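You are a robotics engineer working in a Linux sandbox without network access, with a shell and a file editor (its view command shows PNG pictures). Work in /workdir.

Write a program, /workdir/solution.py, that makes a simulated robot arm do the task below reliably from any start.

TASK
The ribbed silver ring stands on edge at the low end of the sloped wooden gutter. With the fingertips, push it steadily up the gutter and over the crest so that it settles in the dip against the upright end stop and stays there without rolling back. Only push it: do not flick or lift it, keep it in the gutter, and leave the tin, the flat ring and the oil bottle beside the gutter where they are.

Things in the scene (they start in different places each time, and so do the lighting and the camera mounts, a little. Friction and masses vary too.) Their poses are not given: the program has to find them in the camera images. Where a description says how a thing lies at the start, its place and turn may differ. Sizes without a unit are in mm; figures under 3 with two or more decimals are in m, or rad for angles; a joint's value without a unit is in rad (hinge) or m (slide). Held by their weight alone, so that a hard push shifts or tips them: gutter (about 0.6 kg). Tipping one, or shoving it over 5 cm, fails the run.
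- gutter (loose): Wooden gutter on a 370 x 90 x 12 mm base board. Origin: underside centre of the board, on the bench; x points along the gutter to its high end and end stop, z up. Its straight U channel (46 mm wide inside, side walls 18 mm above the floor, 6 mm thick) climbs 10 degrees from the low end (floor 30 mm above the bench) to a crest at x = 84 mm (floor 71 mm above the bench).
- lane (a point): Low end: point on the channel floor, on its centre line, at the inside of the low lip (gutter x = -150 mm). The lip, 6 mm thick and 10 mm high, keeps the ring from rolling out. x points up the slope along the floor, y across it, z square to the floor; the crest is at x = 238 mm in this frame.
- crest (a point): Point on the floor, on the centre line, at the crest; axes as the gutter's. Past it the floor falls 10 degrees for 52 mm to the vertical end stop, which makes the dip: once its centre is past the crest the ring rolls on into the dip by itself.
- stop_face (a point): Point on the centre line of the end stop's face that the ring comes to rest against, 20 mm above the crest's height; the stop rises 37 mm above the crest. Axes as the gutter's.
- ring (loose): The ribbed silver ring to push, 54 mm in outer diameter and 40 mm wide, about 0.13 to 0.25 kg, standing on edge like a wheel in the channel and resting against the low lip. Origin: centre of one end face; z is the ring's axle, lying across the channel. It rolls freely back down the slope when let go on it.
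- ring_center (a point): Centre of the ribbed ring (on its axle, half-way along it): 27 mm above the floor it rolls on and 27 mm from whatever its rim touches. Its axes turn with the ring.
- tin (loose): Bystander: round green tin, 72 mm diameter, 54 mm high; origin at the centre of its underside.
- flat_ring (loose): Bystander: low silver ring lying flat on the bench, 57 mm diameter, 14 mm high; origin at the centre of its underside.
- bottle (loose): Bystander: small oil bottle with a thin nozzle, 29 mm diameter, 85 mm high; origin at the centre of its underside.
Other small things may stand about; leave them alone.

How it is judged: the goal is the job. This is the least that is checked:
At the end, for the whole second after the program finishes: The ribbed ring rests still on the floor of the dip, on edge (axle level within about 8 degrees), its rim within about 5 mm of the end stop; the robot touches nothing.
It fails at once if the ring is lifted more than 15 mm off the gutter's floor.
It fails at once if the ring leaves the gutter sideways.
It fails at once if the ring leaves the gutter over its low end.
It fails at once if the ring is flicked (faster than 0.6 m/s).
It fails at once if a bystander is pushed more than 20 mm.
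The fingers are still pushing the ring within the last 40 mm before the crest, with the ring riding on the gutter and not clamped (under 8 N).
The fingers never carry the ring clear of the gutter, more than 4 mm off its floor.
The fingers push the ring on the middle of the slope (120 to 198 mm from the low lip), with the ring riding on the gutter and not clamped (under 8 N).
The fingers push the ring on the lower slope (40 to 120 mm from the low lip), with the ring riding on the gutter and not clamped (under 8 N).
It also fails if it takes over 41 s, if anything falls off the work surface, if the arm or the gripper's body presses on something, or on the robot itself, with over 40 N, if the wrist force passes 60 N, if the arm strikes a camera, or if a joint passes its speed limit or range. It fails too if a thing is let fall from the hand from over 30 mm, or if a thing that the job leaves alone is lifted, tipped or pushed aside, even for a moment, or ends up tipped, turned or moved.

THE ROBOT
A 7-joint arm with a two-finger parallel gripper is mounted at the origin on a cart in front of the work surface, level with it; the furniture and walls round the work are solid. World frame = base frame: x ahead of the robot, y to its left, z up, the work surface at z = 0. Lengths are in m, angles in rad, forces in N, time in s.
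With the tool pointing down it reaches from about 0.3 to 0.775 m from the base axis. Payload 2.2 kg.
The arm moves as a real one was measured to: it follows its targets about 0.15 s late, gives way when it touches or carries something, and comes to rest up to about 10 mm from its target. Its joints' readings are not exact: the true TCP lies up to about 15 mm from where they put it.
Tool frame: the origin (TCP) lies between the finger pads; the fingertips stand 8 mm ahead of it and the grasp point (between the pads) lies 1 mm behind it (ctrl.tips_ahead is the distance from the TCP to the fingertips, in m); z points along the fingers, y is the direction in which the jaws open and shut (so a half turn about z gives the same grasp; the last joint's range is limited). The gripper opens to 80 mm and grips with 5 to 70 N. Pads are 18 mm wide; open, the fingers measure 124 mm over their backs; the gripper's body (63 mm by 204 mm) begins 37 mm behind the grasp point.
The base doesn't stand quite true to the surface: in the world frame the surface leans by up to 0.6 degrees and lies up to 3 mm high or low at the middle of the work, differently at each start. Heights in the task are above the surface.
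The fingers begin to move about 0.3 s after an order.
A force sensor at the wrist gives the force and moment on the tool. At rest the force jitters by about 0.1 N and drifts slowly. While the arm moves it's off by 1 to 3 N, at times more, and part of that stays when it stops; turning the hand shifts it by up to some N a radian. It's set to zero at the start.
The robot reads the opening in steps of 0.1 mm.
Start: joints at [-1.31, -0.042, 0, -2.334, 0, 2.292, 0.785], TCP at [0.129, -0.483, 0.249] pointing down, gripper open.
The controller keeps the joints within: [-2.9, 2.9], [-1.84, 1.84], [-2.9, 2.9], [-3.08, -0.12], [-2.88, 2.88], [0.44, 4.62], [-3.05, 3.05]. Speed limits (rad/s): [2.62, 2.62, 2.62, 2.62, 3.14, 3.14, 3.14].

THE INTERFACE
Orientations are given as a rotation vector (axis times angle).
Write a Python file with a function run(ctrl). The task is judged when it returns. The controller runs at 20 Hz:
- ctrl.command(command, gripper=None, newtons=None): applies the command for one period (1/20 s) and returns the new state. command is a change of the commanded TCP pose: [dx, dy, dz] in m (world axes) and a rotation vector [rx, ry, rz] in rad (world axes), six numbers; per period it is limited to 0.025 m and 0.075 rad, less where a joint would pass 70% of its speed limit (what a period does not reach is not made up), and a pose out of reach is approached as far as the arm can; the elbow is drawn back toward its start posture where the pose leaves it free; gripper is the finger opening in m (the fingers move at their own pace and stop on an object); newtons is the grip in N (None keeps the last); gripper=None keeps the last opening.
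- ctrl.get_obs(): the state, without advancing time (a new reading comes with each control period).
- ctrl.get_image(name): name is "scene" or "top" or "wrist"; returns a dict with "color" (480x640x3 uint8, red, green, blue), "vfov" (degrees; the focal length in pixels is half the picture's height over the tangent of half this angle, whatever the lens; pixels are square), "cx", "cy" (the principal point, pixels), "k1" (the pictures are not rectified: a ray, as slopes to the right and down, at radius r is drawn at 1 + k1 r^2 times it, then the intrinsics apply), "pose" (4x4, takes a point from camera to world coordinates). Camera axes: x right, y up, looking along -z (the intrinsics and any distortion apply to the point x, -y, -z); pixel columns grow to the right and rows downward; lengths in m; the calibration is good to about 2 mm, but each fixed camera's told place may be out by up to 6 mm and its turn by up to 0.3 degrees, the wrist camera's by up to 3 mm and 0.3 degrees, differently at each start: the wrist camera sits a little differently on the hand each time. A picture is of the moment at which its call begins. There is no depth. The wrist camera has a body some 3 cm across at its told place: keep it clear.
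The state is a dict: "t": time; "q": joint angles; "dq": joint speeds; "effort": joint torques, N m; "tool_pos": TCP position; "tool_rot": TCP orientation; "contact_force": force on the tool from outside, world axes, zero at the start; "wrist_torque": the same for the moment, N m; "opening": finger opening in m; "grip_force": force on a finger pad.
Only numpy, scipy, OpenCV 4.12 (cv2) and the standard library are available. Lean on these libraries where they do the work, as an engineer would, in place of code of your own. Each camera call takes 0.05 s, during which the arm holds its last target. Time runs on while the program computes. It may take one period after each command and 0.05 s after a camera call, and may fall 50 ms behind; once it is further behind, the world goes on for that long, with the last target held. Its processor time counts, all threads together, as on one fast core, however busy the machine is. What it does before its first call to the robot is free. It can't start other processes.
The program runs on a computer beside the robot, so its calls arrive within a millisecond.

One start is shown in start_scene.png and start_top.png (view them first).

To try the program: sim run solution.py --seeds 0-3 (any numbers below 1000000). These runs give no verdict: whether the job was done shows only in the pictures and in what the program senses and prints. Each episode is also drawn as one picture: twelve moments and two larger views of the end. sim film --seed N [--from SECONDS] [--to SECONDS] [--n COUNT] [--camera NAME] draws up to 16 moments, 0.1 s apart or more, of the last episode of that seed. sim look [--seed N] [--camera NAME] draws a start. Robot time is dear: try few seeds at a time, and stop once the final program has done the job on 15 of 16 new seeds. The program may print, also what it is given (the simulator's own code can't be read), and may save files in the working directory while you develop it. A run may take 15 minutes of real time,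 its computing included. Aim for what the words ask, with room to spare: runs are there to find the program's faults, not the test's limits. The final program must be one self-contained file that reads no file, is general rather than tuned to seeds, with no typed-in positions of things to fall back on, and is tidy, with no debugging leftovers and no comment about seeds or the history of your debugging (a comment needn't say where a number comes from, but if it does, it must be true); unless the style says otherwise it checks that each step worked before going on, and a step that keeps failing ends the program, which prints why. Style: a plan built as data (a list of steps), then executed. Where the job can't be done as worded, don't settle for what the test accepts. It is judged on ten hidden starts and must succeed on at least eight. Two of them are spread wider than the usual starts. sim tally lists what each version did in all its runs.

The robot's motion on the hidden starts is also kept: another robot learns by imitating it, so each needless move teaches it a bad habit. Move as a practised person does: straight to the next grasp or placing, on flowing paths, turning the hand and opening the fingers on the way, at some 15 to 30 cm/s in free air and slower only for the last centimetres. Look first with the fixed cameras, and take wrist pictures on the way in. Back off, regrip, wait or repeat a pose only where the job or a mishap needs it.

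View /workdir/start_scene.png

View /workdir/start_top.png

```bash
cd /workdir; ls -la; sim --help; sim run --help; sim look --help; sim film --help; nproc; python3 -c "import cv2,scipy,numpy;print(cv2.__version__,scipy.__version__,numpy.__version__)"
```

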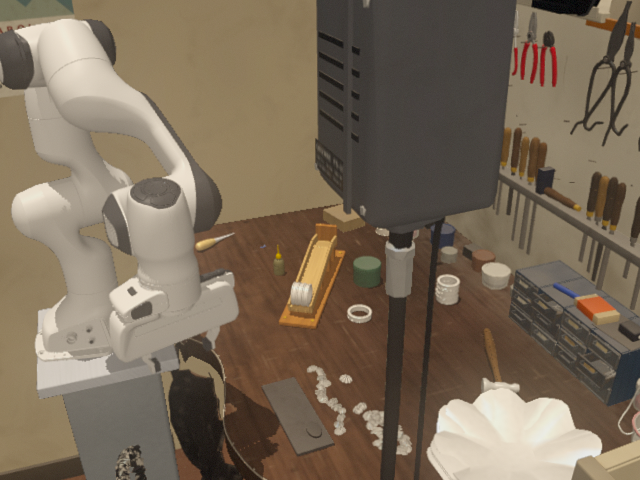

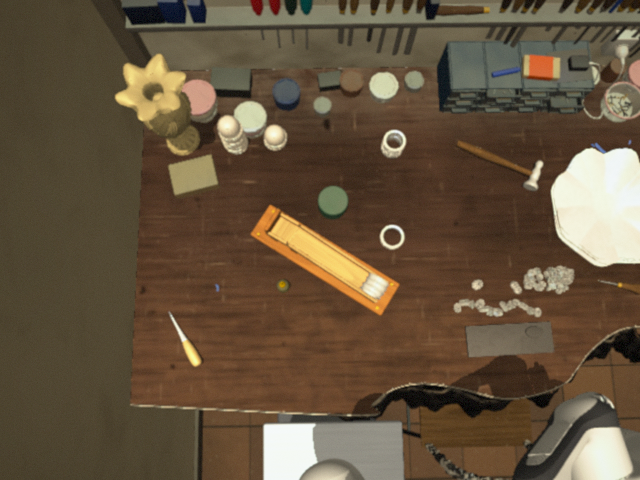

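```text
total 916
drwxr-xr-x  3 agent agent   4096 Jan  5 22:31 .
drwxr-xr-x 23 root  root    4096 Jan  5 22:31 ..
drwxr-xr-x  2 agent agent   4096 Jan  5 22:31 pics
-rw-r--r--  1 agent agent 435209 Jan  1  1970 start_scene.png
-rw-r--r--  1 agent agent 485963 Jan  1  1970 start_top.png
usage: sim [-h] {run,look,film,tally} ...

positional arguments:
  {run,look,film,tally}

options:
  -h, --help            show this help message and exit
usage: sim run [-h] [--seeds SEEDS] [--film] program

positional arguments:
  program

options:
  -h, --help     show this help message and exit
  --seeds SEEDS
  --film
usage: sim look [-h] [--seed SEED] [--camera CAMERA]

options:
  -h, --help       show this help message and exit
  --seed SEED
  --camera CAMERA
usage: sim film [-h] [--seed SEED] [--from START] [--to STOP] [--n N]
                [--camera CAMERA]

options:
  -h, --help       show this help message and exit
  --seed SEED
  --from START
  --to STOP
  --n N
  --camera CAMERA
4
4.12.0 1.16.1 2.3.5
```

```bash
cd /workdir; for s in 0 1 2 3 4 5; do sim look --seed $s --camera top; done; sim look --seed 1 --camera scene; sim look --seed 1 --camera wrist; ls -la pics; sim tally
```

```text
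picture: /workdir/pics/look_1.png
picture: /workdir/pics/look_2.png
picture: /workdir/pics/look_3.png
picture: /workdir/pics/look_4.png
picture: /workdir/pics/look_5.png
picture: /workdir/pics/look_6.png
picture: /workdir/pics/look_7.png
picture: /workdir/pics/look_8.png
total 3672
drwxr-xr-x 2 agent agent   4096 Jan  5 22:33 .
drwxr-xr-x 3 agent agent   4096 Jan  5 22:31 ..
-rw-r--r-- 1 agent agent 479672 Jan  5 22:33 look_1.png
-rw-r--r-- 1 agent agent 481456 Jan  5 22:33 look_2.png
-rw-r--r-- 1 agent agent 488022 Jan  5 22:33 look_3.png
-rw-r--r-- 1 agent agent 477965 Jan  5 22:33 look_4.png
-rw-r--r-- 1 agent agent 488102 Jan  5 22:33 look_5.png
-rw-r--r-- 1 agent agent 486780 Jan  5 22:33 look_6.png
-rw-r--r-- 1 agent agent 449874 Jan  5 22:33 look_7.png
-rw-r--r-- 1 agent agent 383759 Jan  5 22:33 look_8.png
no runs yet
```

```bash
cd /workdir; python3 -c "
import cv2,numpy as np
I=[cv2.imread(f'pics/look_{i}.png') for i in range(1,9)]
print(I[0].shape)
cv2.imwrite('m.png',np.vstack([np.hstack(I[0:3]),np.hstack(I[3:6])]))
cv2.imwrite('m2.png',np.hstack(I[6:8]))"
```

View /workdir/m.png

View /workdir/m2.png

```text
(480, 640, 3)
```

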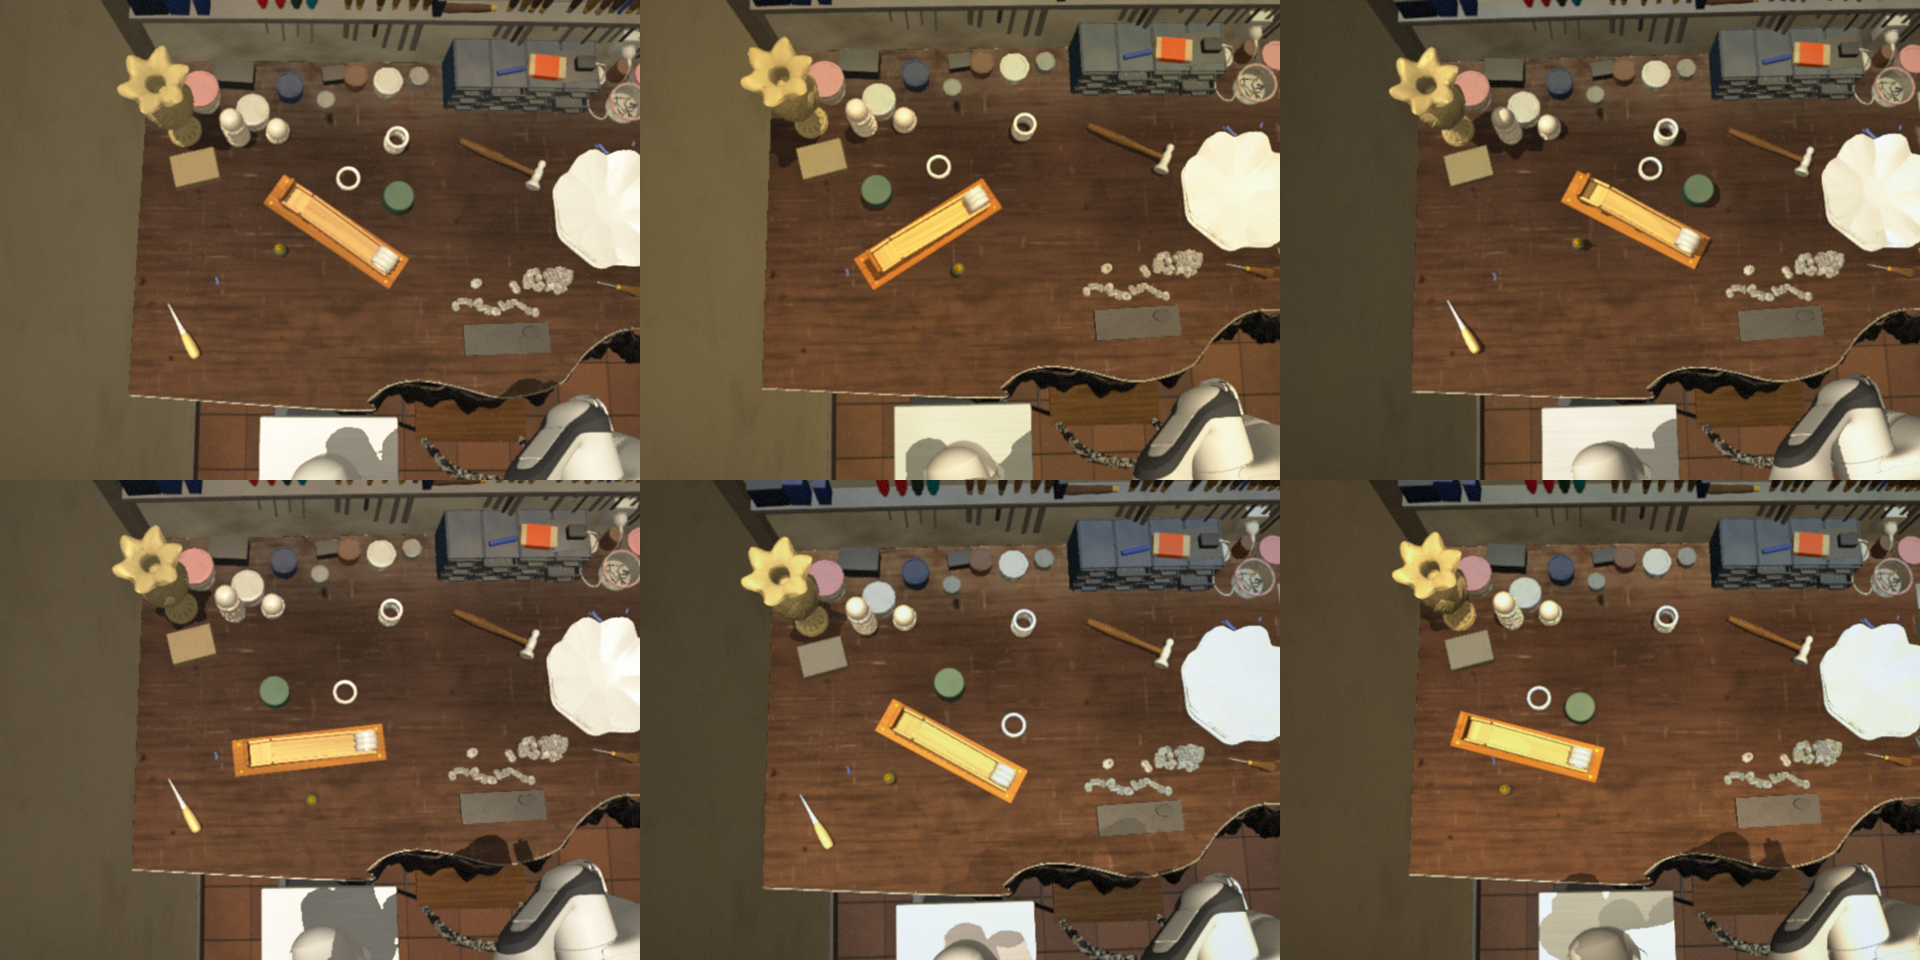

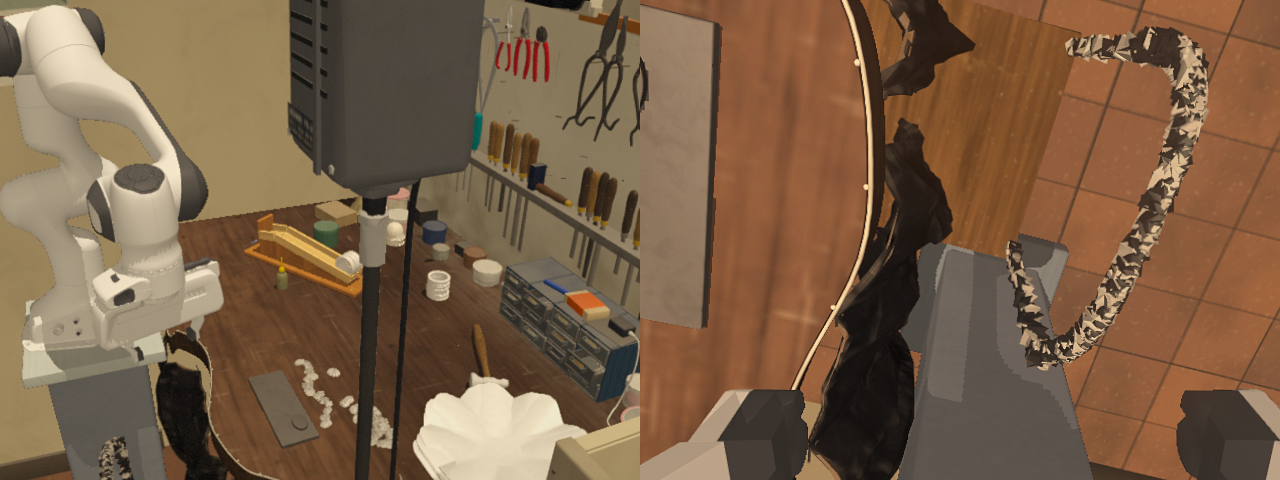

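```bash
cd /workdir; mkdir -p data; cat > probe0.py <<'E'
import pickle, numpy as np, os
def run(ctrl):
    np.set_printoptions(precision=4,suppress=True)
    o=ctrl.get_obs(); print(o, ctrl.tips_ahead)
    d={n:ctrl.get_image(n) for n in('top','scene','wrist')}
    for n in d: print(n,{k:v for k,v in d[n].items() if k!='color'})
    d['obs']=o
    pickle.dump(d,open('data/p0_%d.pkl'%len(os.listdir('data')),'wb'))
E
sim run probe0.py --seeds 0; ls data
```

```text
seed 0: ran (1.45 s)
  peaks (forces smoothed over 0.04 s; joint_speed as a share of its limit): {'wrist_N': 0.06, 'joint_speed': 0.0}
  printed:
    {'t': 0.0, 'q': array([-1.3101, -0.0424,  0.0002, -2.3364, -0.    ,  2.2923,  0.7854]), 'dq': array([-0.0014, -0.0007, -0.0009, -0.0004,  0.0005,  0.0023,  0.0005]), 'effort': array([ -0.0542, -26.9122,  -0.079 ,  21.1396,   0.4674,   2.3905,
             0.049 ]), 'tool_pos': array([ 0.1287, -0.4823,  0.2486]), 'tool_rot': array([-2.4907,  1.9131,  0.002 ]), 'contact_force': array([0., 0., 0.]), 'wrist_torque': array([-0.0027, -0.0017, -0.004 ]), 'grip_force': 0.0, 'opening': 0.08054599999999999} 0.008
    top {'vfov': 45.48586060202862, 'cx': 313.86779617086955, 'cy': 237.79245792761125, 'k1': -0.03151424737898468, 'pose': array([[ 0.0026,  0.9857, -0.1687,  0.3399],
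           [-1.    ,  0.002 , -0.0037,  0.0316],
           [-0.0033,  0.1687,  0.9857,  1.3808],
           [ 0.    ,  0.    ,  0.    ,  1.    ]])}
    scene {'vfov': 40.48897974194526, 'cx': 316.6518807198519, 'cy': 248.26225718138596, 'k1': -0.10482990055043417, 'pose': array([[ 0.938 ,  0.1833, -0.2941,  0.0563],
           [-0.3452,  0.4192, -0.8397, -1.3626],
           [-0.0306,  0.8892,  0.4565,  0.8335],
           [ 0.    ,  0.    ,  0.    ,  1.    ]])}
    wrist {'vfov': 50.54205940479569, 'cx': 326.1415564410885, 'cy': 238.10528780209154, 'k1': 0.04124631000565237, 'pose': array([[-0.9662,  0.2436,  0.0843,  0.1544],
           [-0.2578, -0.9113, -0.3212, -0.5493],
           [-0.0014, -0.3321,  0.9432,  0.3323],
           [ 0.    ,  0.    ,  0.    ,  1.    ]])}
1 run
p0_0.pkl
```

```bash
cd /workdir; for s in 6 7 8 9 10 11 12 13 14 15 16 17; do sim look --seed $s --camera top >/dev/null; done; python3 -c "
import cv2,numpy as np
I=[cv2.imread(f'pics/look_{i}.png')[100:380,150:470] for i in range(9,21)]
M=np.vstack([np.hstack(I[k:k+4]) for k in (0,4,8)])
cv2.imwrite('m.png',cv2.resize(M,None,fx=1.5,fy=1.5,interpolation=cv2.INTER_CUBIC))
a=cv2.resize(cv2.imread('pics/look_1.png')[160:300,250:420],None,fx=5,fy=5,interpolation=cv2.INTER_CUBIC)
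b=cv2.resize(cv2.imread('pics/look_7.png')[190:330,220:390],None,fx=5,fy=5,interpolation=cv2.INTER_CUBIC)
cv2.imwrite('m2.png',np.hstack([a,b]))"
```

View /workdir/m.png

View /workdir/m2.png

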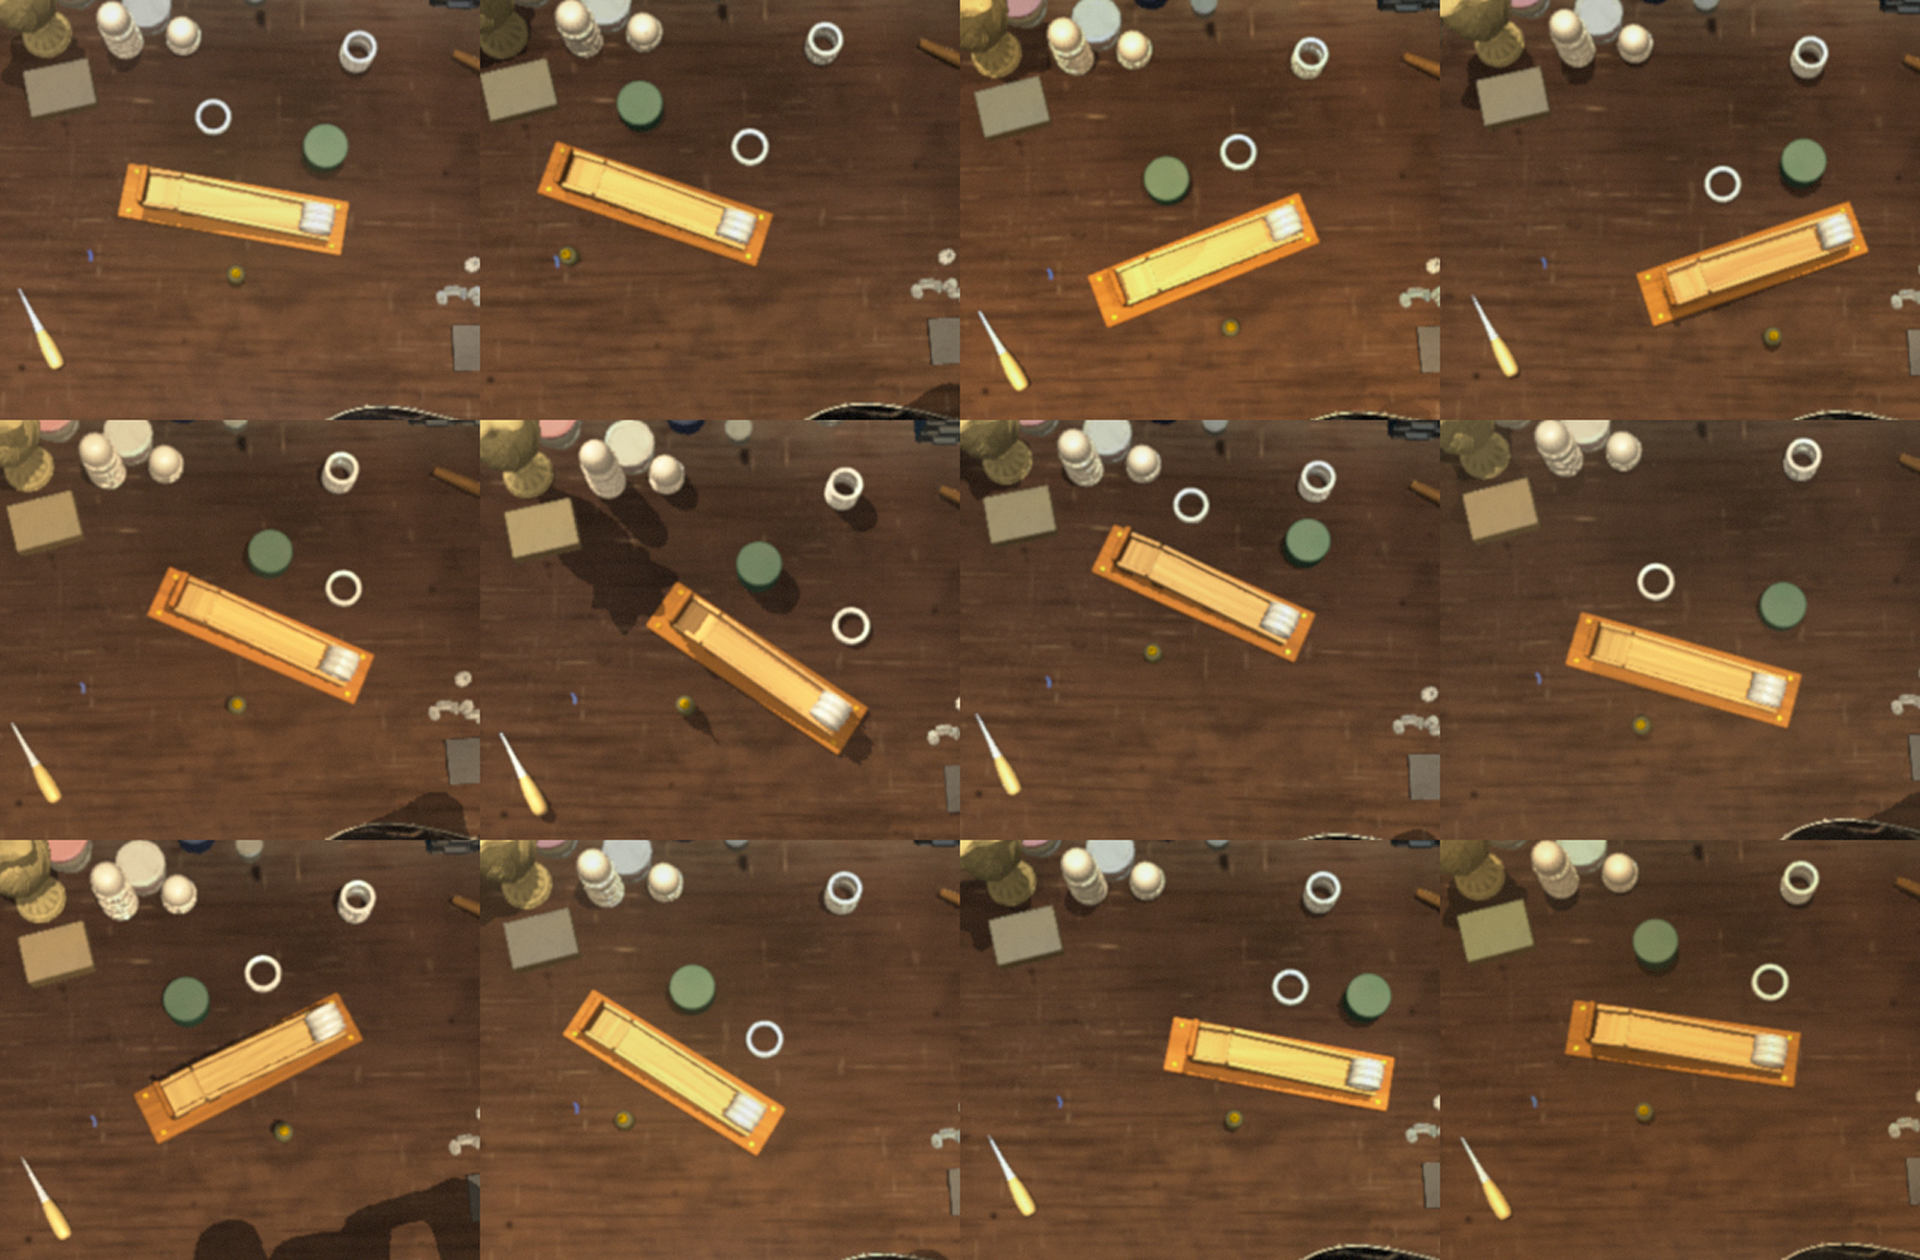

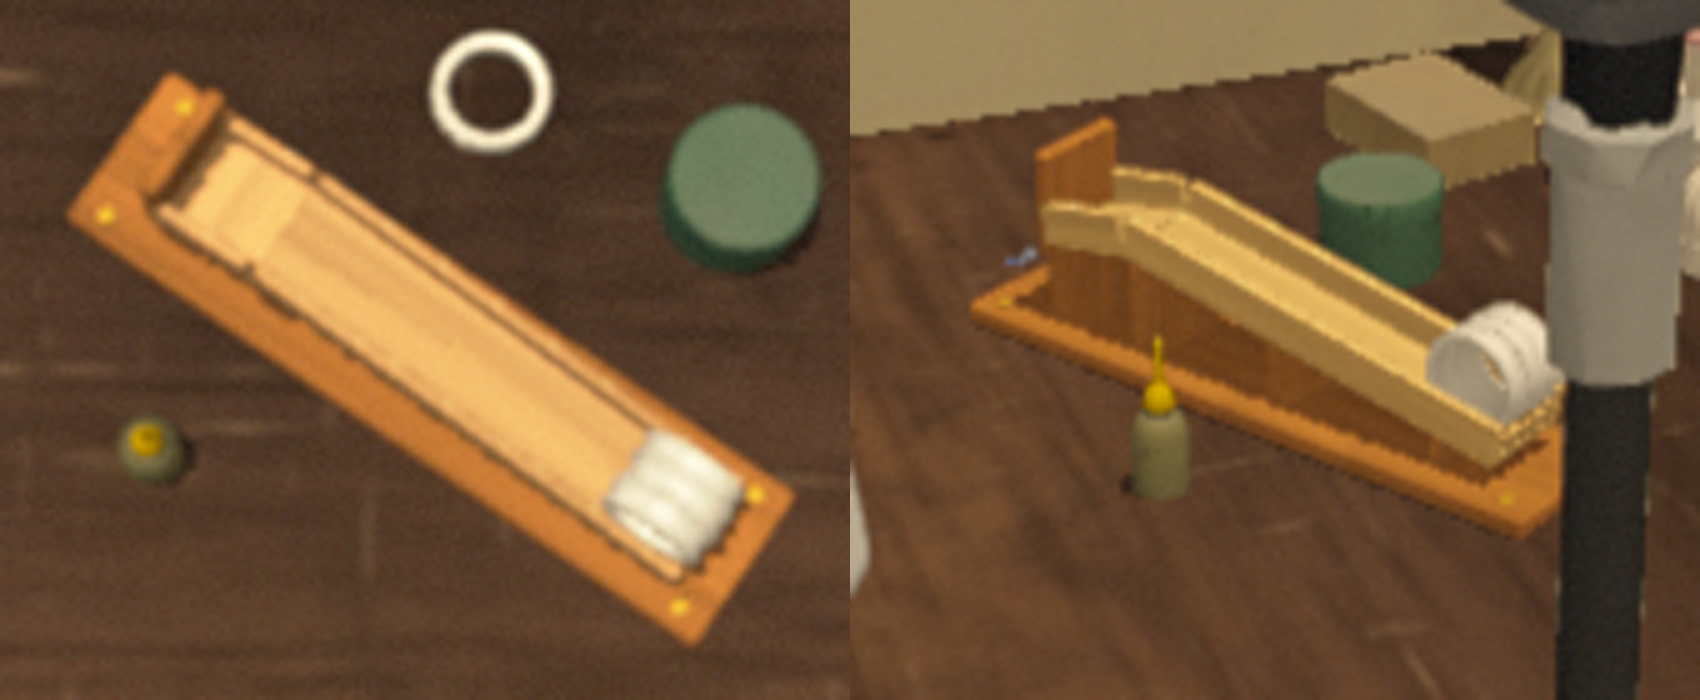

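```bash
cd /workdir; cat > base.py <<'E'
import cv2, numpy as np
from scipy.spatial.transform import Rotation as Rot
class View:
    def __init__(s,im):
        s.rgb=im['color']; h,w=s.rgb.shape[:2]
        s.f=h/2/np.tan(np.radians(im['vfov'])/2); s.c=np.array([im['cx'],im['cy']]); s.k1=im['k1']
        P=np.asarray(im['pose']); s.R=P[:3,:3]*[1,-1,-1]; s.eye=P[:3,3]
    def project(s,p):
        q=(p-s.eye)@s.R; u=q[...,:2]/np.maximum(q[...,2:],1e-3)
        return s.c+s.f*u*(1+s.k1*(u*u).sum(-1,keepdims=True))
    def rays(s,px):
        K=np.array([[s.f,0,s.c[0]],[0,s.f,s.c[1]],[0,0,1]])
        u=cv2.undistortPoints(np.asarray(px,float).reshape(-1,1,2),K,np.array([s.k1,0,0,0]))[:,0]
        return np.c_[u,np.ones(len(u))]@s.R.T
    def on_level(s,px,z):
        r=s.rays(px); return s.eye+r*((z-s.eye[2])/r[:,2:])
def coarse(v):
    rgb=cv2.GaussianBlur(v.rgb,(0,0),0.8); hsv=cv2.cvtColor(rgb,cv2.COLOR_RGB2HSV)
    warm=rgb[...,0].astype(int)-rgb[...,2]
    best=None
    for th in (70,85,100,115):
        m=((warm>th)&(hsv[...,0]>8)&(hsv[...,0]<35)).astype(np.uint8)
        m=cv2.morphologyEx(m,cv2.MORPH_CLOSE,np.ones((5,5),np.uint8))
        for c in cv2.findContours(m,cv2.RETR_EXTERNAL,cv2.CHAIN_APPROX_SIMPLE)[0]:
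            if cv2.contourArea(c)<1500: continue
            p=v.on_level(cv2.convexHull(c),0.012)[:,:2]
            ce,(a,b),ang=cv2.minAreaRect((p*1000).astype(np.float32))
            if a<b: a,b,ang=b,a,ang+90
            e=abs(a-370)+abs(b-90)
            if best is None or e<best[0]: best=(e,np.array(ce)/1000,np.radians(ang),a,b,th)
    e,ce,yaw=best[:3]
    sat=[]
    for y in (yaw,yaw-np.pi):
        u=v.project(np.r_[ce-0.134*np.array([np.cos(y),np.sin(y)]),0.07]).round().astype(int)
        sat.append(np.median(hsv[u[1]-4:u[1]+5,u[0]-4:u[0]+5,1]))
    if sat[1]<sat[0]: yaw-=np.pi
    return ce,yaw,best[3:],sat
E
python3 -c "
from base import *
import pickle
np.set_printoptions(precision=3,suppress=True)
d=pickle.load(open('data/p0_0.pkl','rb'))
for i in list(range(1,7))+list(range(9,21)):
    im=dict(d['top'],color=cv2.imread(f'pics/look_{i}.png')[...,::-1].copy())
    r=coarse(View(im)); print(i,r[0],np.degrees(r[1]).round(1),np.array(r[2]),np.array(r[3]))
cv2.imwrite('m.png',cv2.resize(np.hstack([d['top']['color'],d['scene']['color']])[...,::-1],None,fx=1.5,fy=1.5))
R=Rot.from_rotvec(d['obs']['tool_rot']).as_matrix();w=View(d['wrist'])
print(R.T@(w.eye-d['obs']['tool_pos']),R.T@w.R)
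"
```

View /workdir/m.png

```text
1 [ 0.593 -0.015] 55.0 [368.865  88.641 115.   ] [ 40. 153.]
2 [0.586 0.099] 123.0 [371.846  91.694 115.   ] [ 55. 160.]
3 [ 0.622 -0.063] 62.0 [365.633  94.888 100.   ] [ 38. 167.]
4 [0.497 0.049] 96.7 [369.777  92.798  70.   ] [ 30. 144.]
5 [0.495 0.045] 61.8 [370.936  90.415 115.   ] [  7. 139.]
6 [0.504 0.198] 75.7 [367.452  92.261  85.   ] [  9. 167.]
9 [0.572 0.057] 79.9 [365.979  90.038 100.   ] [  8. 136.]
10 [0.581 0.153] 71.4 [374.031  88.927 115.   ] [ 24. 156.]
11 [0.489 0.04 ] 111.9 [367.661  90.252 115.   ] [ 16. 173.]
12 [ 0.484 -0.069] 109.1 [367.69   91.247  85.   ] [ 16. 154.]
13 [0.562 0.014] 66.5 [368.314  93.973  70.   ] [ 44. 174.]
14 [ 0.511 -0.01 ] 56.2 [369.928  89.773 100.   ] [ 31. 156.]
15 [0.633 0.042] 65.4 [364.784  93.817  85.   ] [ 17. 166.]
16 [0.506 0.042] 74.2 [371.017  90.599 100.   ] [ 34. 155.]
17 [0.543 0.033] 117.3 [370.585  91.815 100.   ] [ 46. 153.]
18 [0.535 0.122] 58.2 [371.088  90.503 115.   ] [ 10. 140.]
19 [ 0.548 -0.081] 79.4 [367.385  93.331  85.   ] [ 13. 157.]
20 [0.581 0.043] 81.6 [371.162  89.498 115.   ] [ 55. 167.]
[ 0.071 -0.008 -0.084] [[-0.    -0.944 -0.331]
 [ 1.     0.    -0.001]
 [ 0.001 -0.331  0.944]]
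```

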